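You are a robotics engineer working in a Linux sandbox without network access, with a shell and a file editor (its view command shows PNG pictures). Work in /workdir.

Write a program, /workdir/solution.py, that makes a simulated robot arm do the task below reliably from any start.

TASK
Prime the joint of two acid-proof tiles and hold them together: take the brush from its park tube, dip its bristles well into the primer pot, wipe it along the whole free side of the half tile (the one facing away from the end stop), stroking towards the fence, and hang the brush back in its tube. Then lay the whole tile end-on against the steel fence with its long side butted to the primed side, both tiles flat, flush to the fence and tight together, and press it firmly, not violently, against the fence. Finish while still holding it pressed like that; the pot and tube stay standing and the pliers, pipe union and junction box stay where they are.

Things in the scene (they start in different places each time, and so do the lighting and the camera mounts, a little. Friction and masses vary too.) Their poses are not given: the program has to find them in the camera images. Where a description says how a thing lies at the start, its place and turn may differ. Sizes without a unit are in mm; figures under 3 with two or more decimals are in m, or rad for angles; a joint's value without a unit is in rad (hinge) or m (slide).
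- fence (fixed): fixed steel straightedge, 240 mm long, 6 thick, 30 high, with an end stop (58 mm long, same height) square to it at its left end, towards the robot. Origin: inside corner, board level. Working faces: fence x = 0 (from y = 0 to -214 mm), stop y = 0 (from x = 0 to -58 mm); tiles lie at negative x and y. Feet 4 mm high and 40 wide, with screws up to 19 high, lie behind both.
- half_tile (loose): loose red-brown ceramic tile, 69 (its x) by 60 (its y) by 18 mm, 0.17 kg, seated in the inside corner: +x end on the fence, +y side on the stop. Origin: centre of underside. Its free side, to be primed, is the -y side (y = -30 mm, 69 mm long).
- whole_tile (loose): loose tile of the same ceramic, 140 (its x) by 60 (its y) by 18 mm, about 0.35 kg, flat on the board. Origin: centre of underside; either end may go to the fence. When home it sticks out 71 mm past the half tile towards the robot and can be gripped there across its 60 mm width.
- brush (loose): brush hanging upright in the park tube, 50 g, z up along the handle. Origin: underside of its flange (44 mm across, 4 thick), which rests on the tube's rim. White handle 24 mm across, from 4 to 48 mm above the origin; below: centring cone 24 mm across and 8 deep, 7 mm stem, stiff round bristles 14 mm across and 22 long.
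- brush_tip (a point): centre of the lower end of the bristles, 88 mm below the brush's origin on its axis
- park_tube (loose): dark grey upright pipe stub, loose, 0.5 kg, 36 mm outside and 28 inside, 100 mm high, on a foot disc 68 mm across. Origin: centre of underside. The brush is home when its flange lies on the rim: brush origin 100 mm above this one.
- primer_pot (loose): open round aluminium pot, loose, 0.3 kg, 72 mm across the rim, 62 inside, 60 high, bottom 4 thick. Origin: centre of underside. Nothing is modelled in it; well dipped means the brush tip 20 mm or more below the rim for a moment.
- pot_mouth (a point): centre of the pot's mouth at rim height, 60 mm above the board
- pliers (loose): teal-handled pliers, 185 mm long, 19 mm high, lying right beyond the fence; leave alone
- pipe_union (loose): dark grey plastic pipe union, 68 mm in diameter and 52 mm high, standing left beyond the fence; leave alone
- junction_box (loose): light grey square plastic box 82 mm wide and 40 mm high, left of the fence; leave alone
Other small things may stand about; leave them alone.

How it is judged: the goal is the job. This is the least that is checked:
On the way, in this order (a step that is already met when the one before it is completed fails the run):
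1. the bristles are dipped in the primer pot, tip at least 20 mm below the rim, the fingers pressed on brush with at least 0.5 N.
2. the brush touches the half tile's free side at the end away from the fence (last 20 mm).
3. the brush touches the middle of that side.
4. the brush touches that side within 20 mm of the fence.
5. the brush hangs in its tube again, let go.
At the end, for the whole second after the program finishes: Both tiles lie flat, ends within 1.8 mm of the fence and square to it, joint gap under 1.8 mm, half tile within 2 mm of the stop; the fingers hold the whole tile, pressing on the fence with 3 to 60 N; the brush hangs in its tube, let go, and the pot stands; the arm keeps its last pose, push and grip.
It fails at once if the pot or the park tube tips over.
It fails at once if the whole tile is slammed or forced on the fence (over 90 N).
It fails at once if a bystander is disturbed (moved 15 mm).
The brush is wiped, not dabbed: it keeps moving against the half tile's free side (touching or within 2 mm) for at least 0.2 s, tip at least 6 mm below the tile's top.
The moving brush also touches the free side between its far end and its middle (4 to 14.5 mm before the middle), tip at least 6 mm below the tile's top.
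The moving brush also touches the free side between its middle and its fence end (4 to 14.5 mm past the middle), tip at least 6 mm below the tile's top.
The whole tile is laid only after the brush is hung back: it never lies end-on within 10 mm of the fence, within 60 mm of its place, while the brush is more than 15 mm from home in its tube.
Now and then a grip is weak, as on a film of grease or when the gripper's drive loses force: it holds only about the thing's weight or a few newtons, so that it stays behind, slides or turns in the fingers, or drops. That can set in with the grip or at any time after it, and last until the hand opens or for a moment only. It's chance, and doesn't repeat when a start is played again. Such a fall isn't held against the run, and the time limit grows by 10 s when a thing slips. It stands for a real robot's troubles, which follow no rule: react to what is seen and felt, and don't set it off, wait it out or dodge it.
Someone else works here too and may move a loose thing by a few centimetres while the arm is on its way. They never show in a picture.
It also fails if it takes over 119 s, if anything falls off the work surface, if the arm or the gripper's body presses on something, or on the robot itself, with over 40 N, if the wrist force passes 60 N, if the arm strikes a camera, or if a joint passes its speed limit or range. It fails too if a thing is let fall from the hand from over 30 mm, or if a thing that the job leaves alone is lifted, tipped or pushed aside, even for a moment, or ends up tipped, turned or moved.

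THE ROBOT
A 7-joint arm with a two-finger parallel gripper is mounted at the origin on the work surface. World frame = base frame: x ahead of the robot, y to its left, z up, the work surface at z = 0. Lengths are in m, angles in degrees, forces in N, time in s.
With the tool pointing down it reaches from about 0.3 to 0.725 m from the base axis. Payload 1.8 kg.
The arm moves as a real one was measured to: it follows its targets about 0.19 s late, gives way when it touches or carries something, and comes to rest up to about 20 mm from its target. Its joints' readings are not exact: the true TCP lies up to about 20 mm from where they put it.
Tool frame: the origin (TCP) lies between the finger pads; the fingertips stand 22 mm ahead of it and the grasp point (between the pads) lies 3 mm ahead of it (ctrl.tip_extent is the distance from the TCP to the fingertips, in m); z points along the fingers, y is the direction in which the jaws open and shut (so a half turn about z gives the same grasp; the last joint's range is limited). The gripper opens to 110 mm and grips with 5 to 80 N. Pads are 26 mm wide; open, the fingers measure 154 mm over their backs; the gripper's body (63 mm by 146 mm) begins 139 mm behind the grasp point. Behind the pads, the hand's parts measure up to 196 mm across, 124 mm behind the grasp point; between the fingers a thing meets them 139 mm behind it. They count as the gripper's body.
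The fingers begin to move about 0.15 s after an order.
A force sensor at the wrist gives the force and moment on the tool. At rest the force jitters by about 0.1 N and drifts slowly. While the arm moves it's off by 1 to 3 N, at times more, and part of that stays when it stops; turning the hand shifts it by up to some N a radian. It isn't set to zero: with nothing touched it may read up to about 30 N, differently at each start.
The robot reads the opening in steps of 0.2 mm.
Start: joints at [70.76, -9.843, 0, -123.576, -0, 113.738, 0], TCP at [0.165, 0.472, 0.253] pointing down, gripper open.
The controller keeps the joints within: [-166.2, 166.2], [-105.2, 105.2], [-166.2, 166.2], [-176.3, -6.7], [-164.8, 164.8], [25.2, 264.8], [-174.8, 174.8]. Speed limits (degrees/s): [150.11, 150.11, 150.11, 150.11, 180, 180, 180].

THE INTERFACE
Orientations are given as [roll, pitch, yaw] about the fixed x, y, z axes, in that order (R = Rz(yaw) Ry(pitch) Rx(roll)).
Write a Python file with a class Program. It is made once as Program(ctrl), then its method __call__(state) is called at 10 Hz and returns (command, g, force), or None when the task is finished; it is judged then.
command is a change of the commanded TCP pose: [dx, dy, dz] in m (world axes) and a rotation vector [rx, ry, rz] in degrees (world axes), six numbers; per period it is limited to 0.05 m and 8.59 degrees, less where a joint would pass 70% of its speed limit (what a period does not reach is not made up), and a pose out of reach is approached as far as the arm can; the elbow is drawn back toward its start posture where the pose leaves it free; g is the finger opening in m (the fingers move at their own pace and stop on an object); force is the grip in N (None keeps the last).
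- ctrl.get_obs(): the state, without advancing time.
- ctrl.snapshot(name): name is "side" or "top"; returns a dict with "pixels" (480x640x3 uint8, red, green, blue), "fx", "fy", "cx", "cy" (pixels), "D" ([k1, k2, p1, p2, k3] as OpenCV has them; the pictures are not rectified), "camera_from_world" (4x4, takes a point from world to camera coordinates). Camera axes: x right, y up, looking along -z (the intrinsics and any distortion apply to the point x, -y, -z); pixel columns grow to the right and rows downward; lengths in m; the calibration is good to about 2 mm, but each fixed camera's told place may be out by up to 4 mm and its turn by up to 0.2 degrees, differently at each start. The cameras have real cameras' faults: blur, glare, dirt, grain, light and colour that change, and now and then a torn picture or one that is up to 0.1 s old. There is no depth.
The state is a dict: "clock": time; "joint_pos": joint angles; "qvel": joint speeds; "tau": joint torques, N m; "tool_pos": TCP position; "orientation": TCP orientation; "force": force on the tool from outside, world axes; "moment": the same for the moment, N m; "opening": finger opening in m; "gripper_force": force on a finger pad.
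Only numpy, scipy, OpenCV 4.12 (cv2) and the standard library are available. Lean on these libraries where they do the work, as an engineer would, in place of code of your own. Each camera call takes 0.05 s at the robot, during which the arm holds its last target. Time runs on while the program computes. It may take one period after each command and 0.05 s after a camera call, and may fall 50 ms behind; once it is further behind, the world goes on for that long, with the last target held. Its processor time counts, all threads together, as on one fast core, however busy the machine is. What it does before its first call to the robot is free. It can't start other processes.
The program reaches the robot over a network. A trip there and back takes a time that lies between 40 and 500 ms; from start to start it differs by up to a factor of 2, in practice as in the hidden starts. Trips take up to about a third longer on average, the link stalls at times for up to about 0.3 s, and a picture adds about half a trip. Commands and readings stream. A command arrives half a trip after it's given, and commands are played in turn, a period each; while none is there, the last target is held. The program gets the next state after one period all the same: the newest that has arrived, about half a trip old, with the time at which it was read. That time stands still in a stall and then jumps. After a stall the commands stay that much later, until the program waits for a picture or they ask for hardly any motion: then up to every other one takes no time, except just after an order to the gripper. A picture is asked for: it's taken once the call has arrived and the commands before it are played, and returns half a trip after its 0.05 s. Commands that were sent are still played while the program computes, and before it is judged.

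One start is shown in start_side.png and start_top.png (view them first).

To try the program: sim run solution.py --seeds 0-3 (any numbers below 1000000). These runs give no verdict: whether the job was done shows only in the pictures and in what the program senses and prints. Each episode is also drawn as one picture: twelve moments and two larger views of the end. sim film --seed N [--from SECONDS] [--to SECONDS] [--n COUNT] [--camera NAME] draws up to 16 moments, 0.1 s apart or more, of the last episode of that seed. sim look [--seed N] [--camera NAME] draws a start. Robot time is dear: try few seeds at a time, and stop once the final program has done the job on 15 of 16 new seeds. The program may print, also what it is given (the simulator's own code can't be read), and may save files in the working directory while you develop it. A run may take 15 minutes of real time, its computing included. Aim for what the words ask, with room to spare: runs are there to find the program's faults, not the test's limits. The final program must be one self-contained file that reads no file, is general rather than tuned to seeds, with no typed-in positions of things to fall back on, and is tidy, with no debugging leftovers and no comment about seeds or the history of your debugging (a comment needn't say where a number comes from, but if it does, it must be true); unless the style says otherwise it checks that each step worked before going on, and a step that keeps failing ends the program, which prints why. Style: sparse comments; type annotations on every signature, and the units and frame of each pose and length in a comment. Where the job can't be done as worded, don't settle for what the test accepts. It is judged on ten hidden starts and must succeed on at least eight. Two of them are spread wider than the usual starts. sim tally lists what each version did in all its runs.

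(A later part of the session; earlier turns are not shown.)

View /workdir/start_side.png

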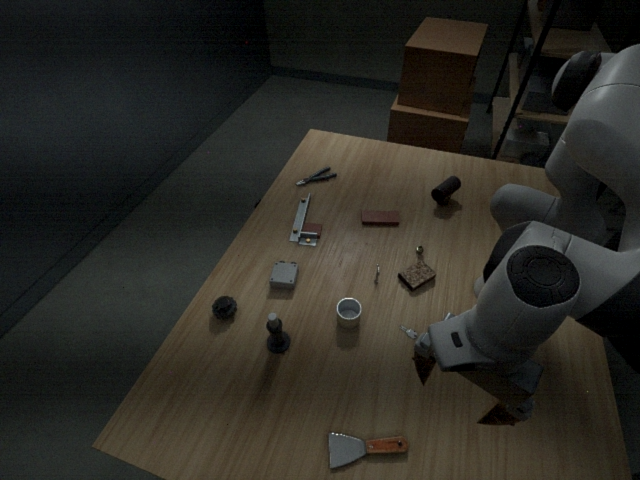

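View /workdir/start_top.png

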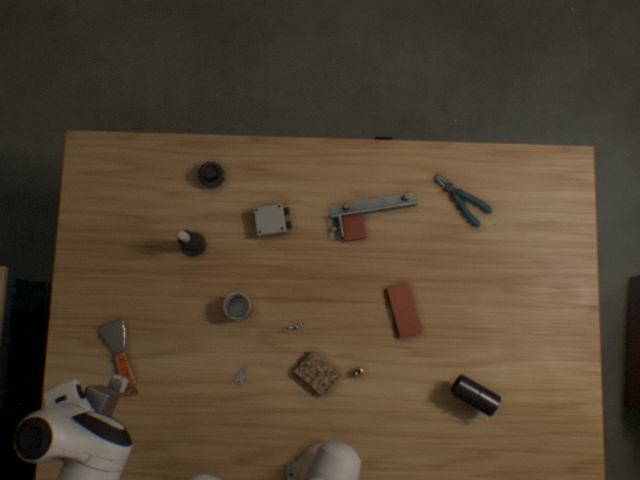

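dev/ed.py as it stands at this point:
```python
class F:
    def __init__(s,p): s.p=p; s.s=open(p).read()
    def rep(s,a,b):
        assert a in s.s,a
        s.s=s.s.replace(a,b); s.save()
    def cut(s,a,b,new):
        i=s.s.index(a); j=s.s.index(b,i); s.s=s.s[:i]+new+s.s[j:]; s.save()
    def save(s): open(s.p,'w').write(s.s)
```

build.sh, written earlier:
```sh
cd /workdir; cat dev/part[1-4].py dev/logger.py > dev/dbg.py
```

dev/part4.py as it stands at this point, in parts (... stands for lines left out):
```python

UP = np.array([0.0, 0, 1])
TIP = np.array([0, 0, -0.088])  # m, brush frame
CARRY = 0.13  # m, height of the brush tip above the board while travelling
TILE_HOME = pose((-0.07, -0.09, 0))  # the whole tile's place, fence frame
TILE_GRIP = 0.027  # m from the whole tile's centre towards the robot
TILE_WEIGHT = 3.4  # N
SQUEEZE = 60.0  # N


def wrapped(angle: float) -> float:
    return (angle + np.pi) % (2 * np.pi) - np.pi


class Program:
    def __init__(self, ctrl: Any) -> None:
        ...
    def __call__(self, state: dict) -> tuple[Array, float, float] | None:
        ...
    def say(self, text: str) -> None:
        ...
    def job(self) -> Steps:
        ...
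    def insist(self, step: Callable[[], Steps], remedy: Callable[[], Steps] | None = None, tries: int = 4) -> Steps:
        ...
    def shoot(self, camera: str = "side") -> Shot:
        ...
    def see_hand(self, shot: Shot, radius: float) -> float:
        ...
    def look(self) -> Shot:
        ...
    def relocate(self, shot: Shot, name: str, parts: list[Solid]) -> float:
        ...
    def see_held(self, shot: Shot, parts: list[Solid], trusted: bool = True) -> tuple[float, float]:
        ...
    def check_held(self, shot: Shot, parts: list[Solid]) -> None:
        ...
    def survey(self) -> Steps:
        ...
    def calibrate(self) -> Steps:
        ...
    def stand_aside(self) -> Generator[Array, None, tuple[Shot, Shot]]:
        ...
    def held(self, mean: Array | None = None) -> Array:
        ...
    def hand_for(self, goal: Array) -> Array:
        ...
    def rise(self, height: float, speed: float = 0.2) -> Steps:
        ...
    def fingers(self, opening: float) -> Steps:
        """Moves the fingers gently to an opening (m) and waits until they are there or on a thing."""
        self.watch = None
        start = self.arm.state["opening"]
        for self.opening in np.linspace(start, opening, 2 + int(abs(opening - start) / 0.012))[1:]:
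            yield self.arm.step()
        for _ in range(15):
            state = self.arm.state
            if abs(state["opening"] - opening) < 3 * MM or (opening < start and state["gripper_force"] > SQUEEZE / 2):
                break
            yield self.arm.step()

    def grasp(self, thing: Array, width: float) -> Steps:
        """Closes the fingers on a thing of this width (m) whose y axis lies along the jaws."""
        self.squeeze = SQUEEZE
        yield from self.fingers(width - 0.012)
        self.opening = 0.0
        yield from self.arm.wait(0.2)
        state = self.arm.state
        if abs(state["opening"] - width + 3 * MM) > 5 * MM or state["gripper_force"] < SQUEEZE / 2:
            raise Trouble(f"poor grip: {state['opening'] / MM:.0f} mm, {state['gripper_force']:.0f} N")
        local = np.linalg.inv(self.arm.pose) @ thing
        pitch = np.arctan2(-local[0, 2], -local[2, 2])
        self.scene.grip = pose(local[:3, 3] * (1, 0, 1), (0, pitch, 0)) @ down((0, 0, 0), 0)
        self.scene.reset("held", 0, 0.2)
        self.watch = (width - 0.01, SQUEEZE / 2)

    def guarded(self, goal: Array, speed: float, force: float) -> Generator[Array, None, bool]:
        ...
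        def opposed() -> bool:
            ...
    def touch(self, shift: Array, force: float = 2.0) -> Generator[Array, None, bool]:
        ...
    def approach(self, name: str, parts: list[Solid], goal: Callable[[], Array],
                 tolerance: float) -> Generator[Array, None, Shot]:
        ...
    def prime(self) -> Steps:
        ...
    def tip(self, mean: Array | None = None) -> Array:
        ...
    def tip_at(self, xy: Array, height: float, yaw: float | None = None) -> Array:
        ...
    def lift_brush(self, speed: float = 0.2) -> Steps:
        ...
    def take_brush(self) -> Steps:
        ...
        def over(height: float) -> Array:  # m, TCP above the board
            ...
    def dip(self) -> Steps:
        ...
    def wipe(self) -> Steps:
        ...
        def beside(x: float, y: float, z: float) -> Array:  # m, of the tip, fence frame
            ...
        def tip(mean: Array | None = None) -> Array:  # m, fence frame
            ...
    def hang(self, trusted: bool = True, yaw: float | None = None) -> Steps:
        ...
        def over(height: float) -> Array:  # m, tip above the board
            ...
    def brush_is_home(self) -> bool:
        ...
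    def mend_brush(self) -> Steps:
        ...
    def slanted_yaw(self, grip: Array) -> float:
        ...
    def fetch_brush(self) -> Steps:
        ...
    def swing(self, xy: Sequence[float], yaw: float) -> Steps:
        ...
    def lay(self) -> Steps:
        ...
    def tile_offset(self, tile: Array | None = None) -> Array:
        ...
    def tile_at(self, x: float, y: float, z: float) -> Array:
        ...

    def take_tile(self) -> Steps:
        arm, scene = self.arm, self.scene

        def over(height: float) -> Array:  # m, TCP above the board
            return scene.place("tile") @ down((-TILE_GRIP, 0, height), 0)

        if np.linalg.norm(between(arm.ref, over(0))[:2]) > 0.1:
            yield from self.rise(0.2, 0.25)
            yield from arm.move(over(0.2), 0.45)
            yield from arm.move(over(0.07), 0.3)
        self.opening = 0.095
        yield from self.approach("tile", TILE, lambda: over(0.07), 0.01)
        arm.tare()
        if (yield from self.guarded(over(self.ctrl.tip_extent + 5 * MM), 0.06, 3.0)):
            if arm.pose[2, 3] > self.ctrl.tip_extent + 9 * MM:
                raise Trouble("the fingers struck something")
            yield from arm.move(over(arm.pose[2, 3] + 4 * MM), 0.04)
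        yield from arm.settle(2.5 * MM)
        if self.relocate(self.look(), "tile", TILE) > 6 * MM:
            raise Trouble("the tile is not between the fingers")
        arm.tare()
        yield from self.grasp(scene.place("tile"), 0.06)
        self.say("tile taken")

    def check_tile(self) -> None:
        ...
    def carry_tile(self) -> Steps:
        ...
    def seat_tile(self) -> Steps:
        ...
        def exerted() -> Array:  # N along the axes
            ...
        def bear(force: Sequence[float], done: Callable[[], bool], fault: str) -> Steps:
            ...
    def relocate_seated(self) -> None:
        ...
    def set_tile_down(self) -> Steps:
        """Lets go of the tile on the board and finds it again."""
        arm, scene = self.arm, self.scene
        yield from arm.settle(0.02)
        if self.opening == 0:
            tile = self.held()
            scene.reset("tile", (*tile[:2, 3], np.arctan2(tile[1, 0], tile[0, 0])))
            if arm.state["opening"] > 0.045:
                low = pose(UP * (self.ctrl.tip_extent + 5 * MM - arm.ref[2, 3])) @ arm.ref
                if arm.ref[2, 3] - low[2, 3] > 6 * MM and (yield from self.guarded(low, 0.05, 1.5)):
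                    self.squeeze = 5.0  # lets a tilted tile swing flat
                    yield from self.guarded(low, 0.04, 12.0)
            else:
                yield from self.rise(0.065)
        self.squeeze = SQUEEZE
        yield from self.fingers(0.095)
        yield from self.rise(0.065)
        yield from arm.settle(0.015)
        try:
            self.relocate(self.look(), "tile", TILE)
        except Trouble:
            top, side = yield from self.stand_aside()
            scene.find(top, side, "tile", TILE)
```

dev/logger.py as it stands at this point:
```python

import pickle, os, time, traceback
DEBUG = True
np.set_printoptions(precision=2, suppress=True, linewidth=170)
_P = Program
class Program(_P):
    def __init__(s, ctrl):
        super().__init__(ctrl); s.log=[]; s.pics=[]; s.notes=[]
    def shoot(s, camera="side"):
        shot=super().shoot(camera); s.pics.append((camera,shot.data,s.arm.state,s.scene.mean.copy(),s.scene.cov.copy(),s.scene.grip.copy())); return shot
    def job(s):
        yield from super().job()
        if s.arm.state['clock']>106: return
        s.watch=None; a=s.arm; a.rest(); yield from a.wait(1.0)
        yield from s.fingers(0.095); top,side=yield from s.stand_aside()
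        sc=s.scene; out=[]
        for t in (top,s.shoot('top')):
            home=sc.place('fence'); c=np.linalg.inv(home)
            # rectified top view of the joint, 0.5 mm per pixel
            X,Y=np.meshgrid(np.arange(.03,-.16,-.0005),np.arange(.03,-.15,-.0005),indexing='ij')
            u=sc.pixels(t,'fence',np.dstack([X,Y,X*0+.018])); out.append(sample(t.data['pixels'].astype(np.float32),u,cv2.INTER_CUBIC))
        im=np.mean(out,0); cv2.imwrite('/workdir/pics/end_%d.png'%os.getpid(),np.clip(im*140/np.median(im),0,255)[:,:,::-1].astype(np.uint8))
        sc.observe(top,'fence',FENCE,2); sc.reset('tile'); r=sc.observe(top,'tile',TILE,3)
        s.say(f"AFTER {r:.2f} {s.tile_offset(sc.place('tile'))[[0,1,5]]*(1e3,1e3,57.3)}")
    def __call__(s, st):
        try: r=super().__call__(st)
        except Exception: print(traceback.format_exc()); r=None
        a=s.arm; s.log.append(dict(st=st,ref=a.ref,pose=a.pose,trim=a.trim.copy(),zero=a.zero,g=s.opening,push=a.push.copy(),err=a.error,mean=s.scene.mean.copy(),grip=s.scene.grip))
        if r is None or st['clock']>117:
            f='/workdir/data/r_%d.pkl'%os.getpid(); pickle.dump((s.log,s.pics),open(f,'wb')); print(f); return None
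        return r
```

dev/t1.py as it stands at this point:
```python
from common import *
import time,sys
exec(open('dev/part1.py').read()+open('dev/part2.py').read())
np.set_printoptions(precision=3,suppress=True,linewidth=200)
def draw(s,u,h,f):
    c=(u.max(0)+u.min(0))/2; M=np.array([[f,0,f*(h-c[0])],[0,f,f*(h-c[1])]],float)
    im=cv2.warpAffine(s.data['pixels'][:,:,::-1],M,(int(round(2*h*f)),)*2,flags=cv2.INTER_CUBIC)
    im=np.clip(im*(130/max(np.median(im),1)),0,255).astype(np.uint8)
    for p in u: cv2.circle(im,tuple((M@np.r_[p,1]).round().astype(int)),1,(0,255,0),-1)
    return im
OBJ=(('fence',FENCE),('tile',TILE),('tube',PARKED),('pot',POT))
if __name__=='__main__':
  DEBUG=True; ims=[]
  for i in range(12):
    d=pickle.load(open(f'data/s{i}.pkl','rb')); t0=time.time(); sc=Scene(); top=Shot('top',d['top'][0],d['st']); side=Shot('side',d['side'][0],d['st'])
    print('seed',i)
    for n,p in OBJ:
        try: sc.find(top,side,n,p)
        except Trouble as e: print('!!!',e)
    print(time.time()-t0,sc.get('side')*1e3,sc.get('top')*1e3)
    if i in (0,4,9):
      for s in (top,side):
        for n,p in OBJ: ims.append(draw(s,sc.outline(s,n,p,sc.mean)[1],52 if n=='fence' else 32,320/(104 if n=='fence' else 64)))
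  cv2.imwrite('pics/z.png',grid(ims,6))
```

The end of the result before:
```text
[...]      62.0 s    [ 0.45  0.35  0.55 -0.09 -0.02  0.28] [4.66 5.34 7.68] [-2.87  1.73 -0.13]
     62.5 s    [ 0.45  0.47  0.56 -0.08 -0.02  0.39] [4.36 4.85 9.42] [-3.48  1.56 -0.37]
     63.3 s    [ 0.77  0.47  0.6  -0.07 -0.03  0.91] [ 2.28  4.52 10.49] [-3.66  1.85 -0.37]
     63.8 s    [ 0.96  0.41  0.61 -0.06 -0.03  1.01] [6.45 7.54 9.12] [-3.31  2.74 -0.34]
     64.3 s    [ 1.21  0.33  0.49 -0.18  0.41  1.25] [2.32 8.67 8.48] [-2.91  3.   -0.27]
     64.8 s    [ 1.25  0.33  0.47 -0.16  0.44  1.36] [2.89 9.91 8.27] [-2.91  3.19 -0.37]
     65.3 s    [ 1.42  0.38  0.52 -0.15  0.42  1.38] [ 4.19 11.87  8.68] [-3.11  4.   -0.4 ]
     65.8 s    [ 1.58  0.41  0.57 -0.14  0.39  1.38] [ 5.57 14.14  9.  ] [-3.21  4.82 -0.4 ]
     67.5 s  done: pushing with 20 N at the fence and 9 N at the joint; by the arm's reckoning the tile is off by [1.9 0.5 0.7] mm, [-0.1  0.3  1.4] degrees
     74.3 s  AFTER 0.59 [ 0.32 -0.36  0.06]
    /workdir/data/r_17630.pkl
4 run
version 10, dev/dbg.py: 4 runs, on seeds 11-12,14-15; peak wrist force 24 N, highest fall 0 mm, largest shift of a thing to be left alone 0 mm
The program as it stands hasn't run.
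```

```bash
cd /workdir; python3 - <<'E'
import pickle,numpy as np
for f,a,b in (('17625',48.8,52),('17629',54.8,58),('17629',64,67),('17627',49,51.5)):
    log,_=pickle.load(open(f'data/r_{f}.pkl','rb'))
    print([(round(l['st']['clock'],1),round(l['g']*1e3),round(l['st']['opening']*1e3,1),round(l['st']['gripper_force'])) for l in log if a<l['st']['clock']<b])
E
```

```text
[(48.9, 95, 95.0, 0), (49.0, 95, 95.0, 0), (49.1, 95, 95.0, 0), (49.2, 83, 95.0, 0), (49.8, 72, 95.0, 0), (49.9, 60, 95.0, 0), (50.0, 48, 95.0, 0), (50.1, 48, 90.5, 0), (50.2, 48, 79.7, 0), (50.3, 48, 68.2, 0), (50.4, 0, 57.4, 60), (50.5, 0, 57.4, 60), (50.6, 0, 58.3, 13), (50.7, 0, 58.6, 11), (50.8, 0, 58.6, 11), (50.9, 0, 58.6, 11), (51.0, 68, 58.6, 11), (51.1, 77, 58.6, 11), (51.2, 86, 58.6, 11), (51.3, 95, 58.6, 11), (51.4, 95, 61.4, 0), (51.5, 95, 69.6, 0), (51.6, 95, 79.9, 0), (51.7, 95, 89.0, 0), (51.8, 95, 94.3, 0), (51.9, 95, 94.8, 0), (52.0, 95, 95.0, 0)]
[(55.6, 72, 95.0, 0), (55.7, 60, 95.0, 0), (55.8, 48, 95.0, 0), (55.9, 48, 95.0, 0), (56.0, 48, 95.0, 0), (56.1, 48, 85.4, 0), (56.2, 48, 74.4, 0), (56.3, 48, 62.2, 0), (56.4, 0, 57.4, 60), (56.5, 0, 57.4, 60), (56.6, 0, 57.4, 24), (56.7, 0, 57.4, 24), (56.8, 0, 57.4, 24), (56.9, 67, 57.4, 24), (57.0, 76, 57.4, 24), (57.1, 86, 57.4, 24), (57.2, 95, 57.4, 24), (57.3, 95, 57.4, 24), (57.4, 95, 57.4, 24), (57.5, 95, 64.1, 0), (57.6, 95, 73.2, 0), (57.7, 95, 83.0, 0), (57.8, 95, 91.9, 0), (57.9, 95, 94.6, 0), (58.0, 95, 95.0, 0)]
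[(64.7, 72, 95.0, 0), (64.8, 60, 95.0, 0), (64.9, 48, 95.0, 0), (65.0, 48, 95.0, 0), (65.1, 48, 95.0, 0), (65.2, 48, 86.4, 0), (65.3, 48, 76.3, 0), (65.4, 48, 64.6, 0), (65.5, 0, 55.0, 60), (65.6, 0, 55.0, 60), (65.7, 0, 58.1, 14), (65.8, 0, 58.6, 10), (65.9, 0, 58.6, 10), (66.0, 68, 58.6, 10), (66.1, 77, 58.6, 10), (66.2, 86, 58.6, 10), (66.3, 95, 58.6, 10), (66.4, 95, 58.6, 10), (66.5, 95, 58.6, 10), (66.6, 95, 64.6, 0), (66.7, 95, 73.9, 0), (66.8, 95, 80.9, 0), (66.9, 95, 91.9, 0), (67.0, 95, 94.6, 0)]
[(49.0, 95, 95.0, 0), (49.1, 95, 95.0, 0), (49.2, 95, 95.0, 0), (49.3, 83, 95.0, 0), (49.9, 72, 95.0, 0), (50.0, 60, 95.0, 0), (50.1, 48, 95.0, 0), (50.2, 48, 91.9, 0), (50.3, 48, 83.0, 0), (50.4, 48, 68.2, 0), (50.5, 0, 57.4, 61), (50.6, 0, 57.4, 60), (50.7, 0, 57.4, 60), (50.8, 0, 57.4, 60), (50.9, 0, 57.4, 60), (51.0, 0, 57.4, 60), (51.1, 0, 57.4, 60), (51.2, 0, 57.4, 60), (51.3, 0, 57.4, 60), (51.4, 0, 57.4, 60)]
```

```bash
cd /workdir; python3 - <<'E'
import sys; sys.path.insert(0,'dev'); from ed import F
f=F('dev/part4.py')
f.rep("SQUEEZE = 60.0  # N","SQUEEZE, SOUND = 60.0, 45.0  # N: the grip asked for, and the least that a sound grip shows")
f.rep("SQUEEZE / 2","SOUND")
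f.cut("        if np.linalg.norm(between(arm.ref, over(0))[:2]) > 0.1:","            if arm.pose[2, 3] >",'''        low = self.ctrl.tip_extent + 5 * MM
        if np.linalg.norm(between(arm.ref, over(low))[:2]) > 0.1:
            yield from self.rise(0.2, 0.25)
            yield from arm.move(over(0.2), 0.45)
            yield from arm.move(over(0.07), 0.3)
        self.opening = 0.095
        if np.linalg.norm(between(arm.ref, over(low)) * arm.LEVER) > 0.01:
            yield from self.rise(0.07)
            yield from self.approach("tile", TILE, lambda: over(0.07), 0.01)
        arm.tare()
        if (yield from self.guarded(over(low), 0.06, 3.0)):
''')
f.rep('''        yield from self.fingers(0.095)
        yield from self.rise(0.065)
''','''        yield from self.fingers(0.095)
''')
f=F('dev/logger.py')
f.rep("        a=s.arm; s.log","""        if r is not None and INJECT:
            key,dt,kind=INJECT; t=[x for x,n in s.notes if n.startswith(key)]
            if t and st['clock']>t[0]+dt and not getattr(s,'inj_done',0):
                s.inj=getattr(s,'inj',0)+1
                if s.inj==1: print('INJECT',kind,st['clock'],st['tool_pos'])
                if kind=='drop': r=(r[0],st['opening']+.004 if s.inj==1 else s.g_inj,r[2]); s.g_inj=r[1]; s.inj_done=s.inj>=4
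                else:
                    s.inj_done=r[1]>.01
                    if not s.inj_done: r=(r[0],r[1],5.0)
        a=s.arm; s.log""")
f.rep("    def job(s):","    def say(s,t): s.notes.append((s.arm.state['clock'],t)); super().say(t)\n    def job(s):")
f.rep("DEBUG = True","DEBUG = True\nINJECT = None")
f.rep("if s.arm.state['clock']>106: return","if s.arm.state['clock']>106 or INJECT: return")
E
cat > dev/inj.sh <<'E'
# name seed spec
sed "s/^INJECT = None/INJECT = $3/" /workdir/dev/dbg.py > /workdir/dev/inj_$1.py; sim run dev/inj_$1.py --seeds $2 > out_$1.txt
E
sh dev/build.sh; sh dev/inj.sh a 16,17 "('brush dipped',1.9,'drop')"; sh dev/inj.sh b 18,19 "('tile taken',3.5,'drop')"; cat out_a.txt out_b.txt | grep -vE "drawn|^     \[|s    \[" | cut -c1-190
```

```text
seed 16: ran (115.38 s, 3.12 s of it while the program computed)
  peaks (forces smoothed over 0.04 s; joint_speed as a share of its limit): {'wrist_N': 21.39, 'joint_speed': 0.57}; upsets: ['primer_pot was moved 20 mm at 2.2 s']
  printed:
      9.5 s    tube 0.51 [-0.31  0.35]
     13.4 s    tube 0.47 [0.35 0.47]
     14.6 s  prime: poor grip: 22 mm, 12 N
     16.6 s    tube 0.46 [ 0.07 -0.25]
     17.2 s    tube 0.46 [-0.13  0.06]
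    fallen [148 479] (0.48430055379867554, array([0.02, 0.51, 0.02, 6.02, 1.8 ])) 0.6771532595157623
    [0.4324629306793213, 0.0, 0.4836406111717224, 0.0] [0.02 0.5  0.02 6.17 1.78]
    fallen [130 404] (0.24346987903118134, array([0.22, 0.54, 0.1 , 0.52, 0.61])) 0.5137033611536026
    fallen [ 92 437] (0.43269583582878113, array([0.13, 0.66, 0.03, 1.57, 1.4 ])) 0.43269583582878113
    fallen [ 77 479] (0.5576090216636658, array([0.02, 0.66, 0.08, 4.97, 0.87])) 0.5576090216636658
     21.5 s  mend_brush: the brush is nowhere to be seen
     24.0 s    tube 0.52 [-0.66 -0.6 ]
     27.9 s    tube 0.49 [-0.02  0.09]
     31.9 s    tube 0.46 [0.53 0.02]
     35.6 s    held 0.52 0.54 [-0.65 -0.92  1.06]
     35.6 s  brush taken
     39.2 s    pot 0.67 [16.74 -6.32]
     39.2 s  the pot has moved by 18 mm
     40.9 s    pot 0.65 [ 1.93 -0.62]
     40.9 s    held 0.64 0.60 [-0.75 -2.   -0.01]
     43.8 s  pot bottom -1.7
     44.4 s    pot 0.62 [-0.35 -0.24]
     44.4 s  brush dipped 57 mm below the rim
    INJECT drop 46.3917 [0.37 0.34 0.26]
     47.2 s  prime: the grip gave way
     50.2 s    held 0.58 0.58 [-0.9  -1.02  0.97]
     54.2 s    held 0.59 0.56 [ 0.46 -0.63  0.01]
     58.2 s  side [-65.33 -65.4    5.67]
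     62.2 s  stroke 34 [[-64.91 -64.83 -57.02 -48.7  -41.54 -33.57 -25.3  -17.26  -9.22]
     64.6 s    held 0.54 0.53 [ 0.07 -0.72  0.24]
     64.6 s  side wiped from 65 to 7 mm off the fence, tip 5 to 6 mm above the board, 1.2 to 3.0 N
     68.4 s    tube 0.53 [-0.95  1.38]
     68.4 s    held 0.55 0.57 [ 0.04  0.47 -0.25]
     74.1 s  rim [ 0.62 -0.29  1.38]
     75.7 s    tube 0.47 [ 1.14 -0.63]
     76.3 s    tube 0.46 [0.23 0.13]
     76.3 s  prime: the brush does not hang in the tube
     77.3 s    tube 0.47 [ 0.01 -0.22]
     77.9 s    tube 0.47 [-0.02  0.12]
    fallen [148 479] (0.6167017221450806, array([0.02, 0.51, 0.03, 1.31, 1.4 ])) 0.6920619383454323
    [0.31735461950302124, 0.0, 0.3343544006347656, 0.0] [0.02 0.51 0.03 1.22 1.3 ]
    fallen [ 49 479] (0.42716366052627563, array([0.02, 0.77, 0.02, 6.02, 1.8 ])) 0.42716366052627563
    fallen [130 404] (0.390605092048645, array([0.22, 0.52, 0.11, 6.02, 0.35])) 0.4481450952589512
    fallen [ 77 479] (0.5288357138633728, array([0.02, 0.66, 0.08, 5.24, 0.87])) 0.5288357138633728
     82.2 s  mend_brush: the brush is nowhere to be seen
     84.5 s    tube 0.53 [-0.35 -0.01]
     89.2 s    tile 0.80 [ -0.48   1.9  -10.35]
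     91.8 s    tile 0.77 [ 0.28 -0.34 13.77]
     93.0 s  tile taken
     95.6 s    held 0.73 0.74 [ 0.93 -0.43 -1.9 ]
     99.2 s    held 0.76 0.75 [-0.89  0.07 -1.68]
    113.7 s  done: pushing with 19 N at the fence and 9 N at the joint; by the arm's reckoning the tile is off by [2.5 0.8 1.1] mm, [-0.   0.1  0.8] degrees
    /workdir/data/r_24804.pkl
seed 17: ran (118.53 s, 1.32 s of it while the program computed)
  peaks (forces smoothed over 0.04 s; joint_speed as a share of its limit): {'wrist_N': 19.83, 'joint_speed': 0.68}
  printed:
      7.8 s    tube 0.75 [ 0.07 -0.23]
     10.1 s    tube 0.75 [ 0.2  -0.02]
     13.2 s    held 0.63 0.64 [-0.21 -1.07  0.2 ]
     13.2 s  brush taken
     15.8 s    pot 0.70 [-0.47 -0.91]
     15.8 s    held 0.55 0.56 [-0.68 -2.02  0.18]
     18.4 s  pot bottom -1.0
     18.8 s    pot 0.70 [-0.13  0.75]
     18.8 s  brush dipped 56 mm below the rim
    INJECT drop 20.75 [0.45 0.25 0.26]
     21.1 s  prime: the grip gave way
     24.4 s    tube 0.47 [-0.28  0.05]
     24.8 s    tube 0.47 [ 0.05 -0.17]
    fallen [350 247] (0.4500657916069031, array([ 0.6 , -0.04,  0.03,  5.24,  1.4 ])) 0.9831404089927673
    [0.4208749532699585, 0.5376571416854858, 0.4136386811733246, 0.5388054847717285] [ 0.6  -0.04  0.02  5.26  1.46]
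     28.2 s  the brush has fallen and leans by 83 degrees
     48.1 s    tube 0.72 [-0.35  0.46]
     48.1 s    held 0.58 0.65 [-3.28 -3.28  4.31]
     53.6 s  rim [0.64 0.27 0.02]
     57.2 s    tube 0.71 [ 1.34 -0.5 ]
     57.2 s  brush hung back
     60.5 s    tube 0.71 [-0.04  0.19]
     62.7 s    tube 0.72 [ 0.5  -0.28]
     65.8 s    held 0.65 0.66 [1.02 0.43 0.24]
     65.8 s  brush taken
     69.9 s    held 0.61 0.59 [-0.24 -0.15  0.63]
     73.3 s  side [-64.84 -66.93   5.57]
     77.3 s  stroke 34 [[-64.86 -64.6  -57.36 -49.6  -41.72 -33.72 -25.69 -17.86  -9.3 ]
     79.3 s    held 0.46 0.47 [-0.45 -0.68  0.32]
     79.3 s  side wiped from 65 to 7 mm off the fence, tip 5 to 7 mm above the board, 0.7 to 3.2 N
     82.8 s    tube 0.70 [-1.08  0.69]
     82.8 s    held 0.65 0.64 [ 0.75 -0.84 -0.14]
     88.7 s  rim [ 0.78  1.28 -0.36]
     90.1 s    tube 0.72 [0.68 0.13]
     90.1 s  brush hung back
     95.6 s    tile 0.67 [-0.51  1.37  3.44]
     98.3 s    tile 0.64 [-0.1   0.1  -1.83]
     99.3 s  tile taken
    102.2 s    held 0.63 0.64 [0.24 3.78 1.39]
    105.7 s    held 0.70 0.69 [-0.05  1.57  1.93]
    /workdir/data/r_24805.pkl
2 run
seed 18: ran (88.28 s, 2.41 s of it while the program computed)
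  peaks (forces smoothed over 0.04 s; joint_speed as a share of its limit): {'wrist_N': 21.01, 'joint_speed': 0.56}; upsets: ['primer_pot was moved 35 mm at 9.5 s']
  printed:
      8.7 s    tube 0.71 [-0.49 -0.5 ]
     10.9 s    tube 0.64 [0.15 0.07]
     13.9 s    held 0.51 0.51 [-0.07 -0.43  1.98]
     13.9 s  brush taken
     16.4 s    pot 0.72 [29.19 17.46]
     16.4 s  the pot has moved by 34 mm
     17.8 s    pot 0.68 [-0.51  0.36]
     17.8 s    held 0.55 0.55 [-0.32 -0.09  1.29]
     20.4 s  pot bottom -0.5
     20.8 s    pot 0.67 [-0.5  -1.17]
     20.8 s  brush dipped 56 mm below the rim
     26.0 s    held 0.57 0.57 [ 1.17  0.47 -0.08]
     28.7 s  side [-65.01 -67.19   5.18]
     32.8 s  stroke 35 [[-65.04 -64.41 -58.17 -50.21 -43.03 -34.97 -27.12 -19.21 -11.25]
     34.9 s    held 0.44 0.43 [ 0.31 -0.08  1.16]
     34.9 s  side wiped from 65 to 8 mm off the fence, tip 5 to 7 mm above the board, 1.8 to 3.3 N
     38.0 s    tube 0.71 [-0.26  0.91]
     38.0 s    held 0.55 0.59 [-0.01 -0.65  1.66]
     43.5 s  rim [0.8  0.08 0.45]
     44.7 s    tube 0.66 [ 1.02 -0.75]
     44.7 s  brush hung back
     50.0 s    tile 0.67 [  1.65   0.2  -14.57]
     53.1 s    tile 0.64 [-0.26  0.74  4.71]
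     54.2 s  tile taken
     56.7 s    held 0.65 0.63 [ 0.35  2.04 -0.29]
    INJECT drop 57.7583 [ 0.43 -0.33  0.07]
     58.1 s  lay: the grip gave way
     60.9 s    tile 0.81 [  10.09   20.46 -114.22]
     60.9 s  the tile has moved by 23 mm
     62.5 s    tile 0.80 [ 0.16  0.23 -5.65]
     65.0 s    tile 0.75 [-0.   -0.11  1.3 ]
     66.1 s  lay: poor grip: 56 mm, 34 N
     67.7 s    tile 0.77 [ 0.47  1.33 -1.99]
     68.4 s    tile 0.75 [ 0.01  0.01 -1.14]
     69.5 s  tile taken
     72.0 s    held 0.72 0.73 [ 0.38  1.4  -0.35]
     74.4 s    held 0.73 0.73 [ 0.11  2.35 -0.36]
     86.7 s  done: pushing with 19 N at the fence and 9 N at the joint; by the arm's reckoning the tile is off by [1.8 1.  0.6] mm, [-0.   0.2  1.4] degrees
    /workdir/data/r_29511.pkl
seed 19: ran (85.37 s, 1.45 s of it while the program computed)
  peaks (forces smoothed over 0.04 s; joint_speed as a share of its limit): {'wrist_N': 21.64, 'joint_speed': 0.46}
  printed:
      7.9 s    tube 0.69 [ 0.55 -0.3 ]
     10.5 s    tube 0.69 [1.03 0.11]
     14.1 s    held 0.55 0.54 [0.75 2.61 0.73]
     14.1 s  brush taken
     16.6 s    pot 0.69 [-1.35  0.22]
     16.6 s    held 0.60 0.58 [-1.05 -0.27  0.4 ]
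     19.6 s  pot bottom 0.2
     20.1 s    pot 0.61 [ 0.46 -0.6 ]
     20.1 s  brush dipped 56 mm below the rim
     24.8 s    held 0.49 0.52 [-1.72  1.69  2.19]
     27.7 s  side [-64.78 -68.16   5.03]
     31.6 s  stroke 33 [[-64.2  -64.22 -57.37 -48.89 -41.21 -32.65 -23.54 -16.3   -8.79]
     33.8 s    held 0.39 0.38 [-0.36  1.95  1.28]
     33.8 s  side wiped from 64 to 9 mm off the fence, tip 5 to 6 mm above the board, 0.6 to 3.3 N
     36.8 s    tube 0.75 [-1.42  1.48]
     36.8 s    held 0.57 0.56 [-0.4   1.32  0.78]
     42.5 s  rim [ 0.53 -0.29  0.38]
     44.0 s    tube 0.69 [ 1.61 -0.84]
     44.0 s  brush hung back
     49.0 s    tile 0.82 [0.09 0.31 8.48]
     51.9 s    tile 0.75 [ 0.11 -0.18  1.96]
     53.0 s  tile taken
     55.8 s    held 0.72 0.75 [0.81 1.3  0.36]
    INJECT drop 56.5417 [ 0.48 -0.26  0.07]
     57.1 s  lay: the grip gave way
     60.5 s    tile 0.78 [-11.92   9.2  -68.85]
     60.5 s  the tile has moved by 15 mm
     62.5 s    tile 0.76 [ 0.23 -0.03 -3.49]
     65.1 s    tile 0.70 [-0.08 -0.01  4.24]
     66.2 s  tile taken
     67.9 s    held 0.76 0.76 [1.56 0.7  0.6 ]
     71.0 s    held 0.72 0.74 [0.97 1.49 1.25]
     83.7 s  done: pushing with 19 N at the fence and 9 N at the joint; by the arm's reckoning the tile is off by [0.2 0.5 0.7] mm, [-0.   0.1  0.7] degrees
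    /workdir/data/r_29510.pkl
2 run
```

```bash
cd /workdir; python3 - <<'E'
import sys; sys.path.insert(0,'dev')
exec(open('dev/t1.py').read().split("if __name__")[0])
ims=[]
for f,ts in (('24804',(0.9,9.4,16.5,68.3,75.6)),('24805',(7.7,24.3,48,57.1,90))):
    log,pics=pickle.load(open(f'data/r_{f}.pkl','rb')); pics=[p for p in pics if p[0]=='side']
    for t in ts:
        k=int(np.argmin([abs(p[2]['clock']-t) for p in pics])); p=pics[k]
        s=Shot(p[0],p[1],p[2]); sc=Scene(); sc.mean,sc.cov,sc.grip=pics[k+1][3:]
        ims.append(draw(s,sc.outline(s,'tube',PARKED,sc.mean)[1][::2],38,5)); print(t,[round(sc.match(s,'tube',P,1)[0],2) for P in (TUBE,PARKED,PARKED[2:],PARKED[3:])])
cv2.imwrite('pics/z.png',grid(ims,5))
E
sim film --seed 17 --from 21 --to 57 --n 16
```

View /workdir/pics/z.png

```text
0.9 [0.49, 0.53, 0.5, 0.61]
9.4 [0.49, 0.52, 0.46, 0.59]
16.5 [0.46, 0.47, 0.4, 0.49]
68.3 [0.53, 0.37, 0.25, 0.31]
75.6 [0.47, 0.47, 0.36, 0.46]
7.7 [0.63, 0.76, 0.81, 0.86]
24.3 [0.7, 0.48, 0.21, 0.19]
48 [0.72, 0.51, 0.29, 0.32]
57.1 [0.6, 0.69, 0.76, 0.82]
90 [0.61, 0.72, 0.76, 0.82]
picture: /workdir/pics/part_0_17.png
```

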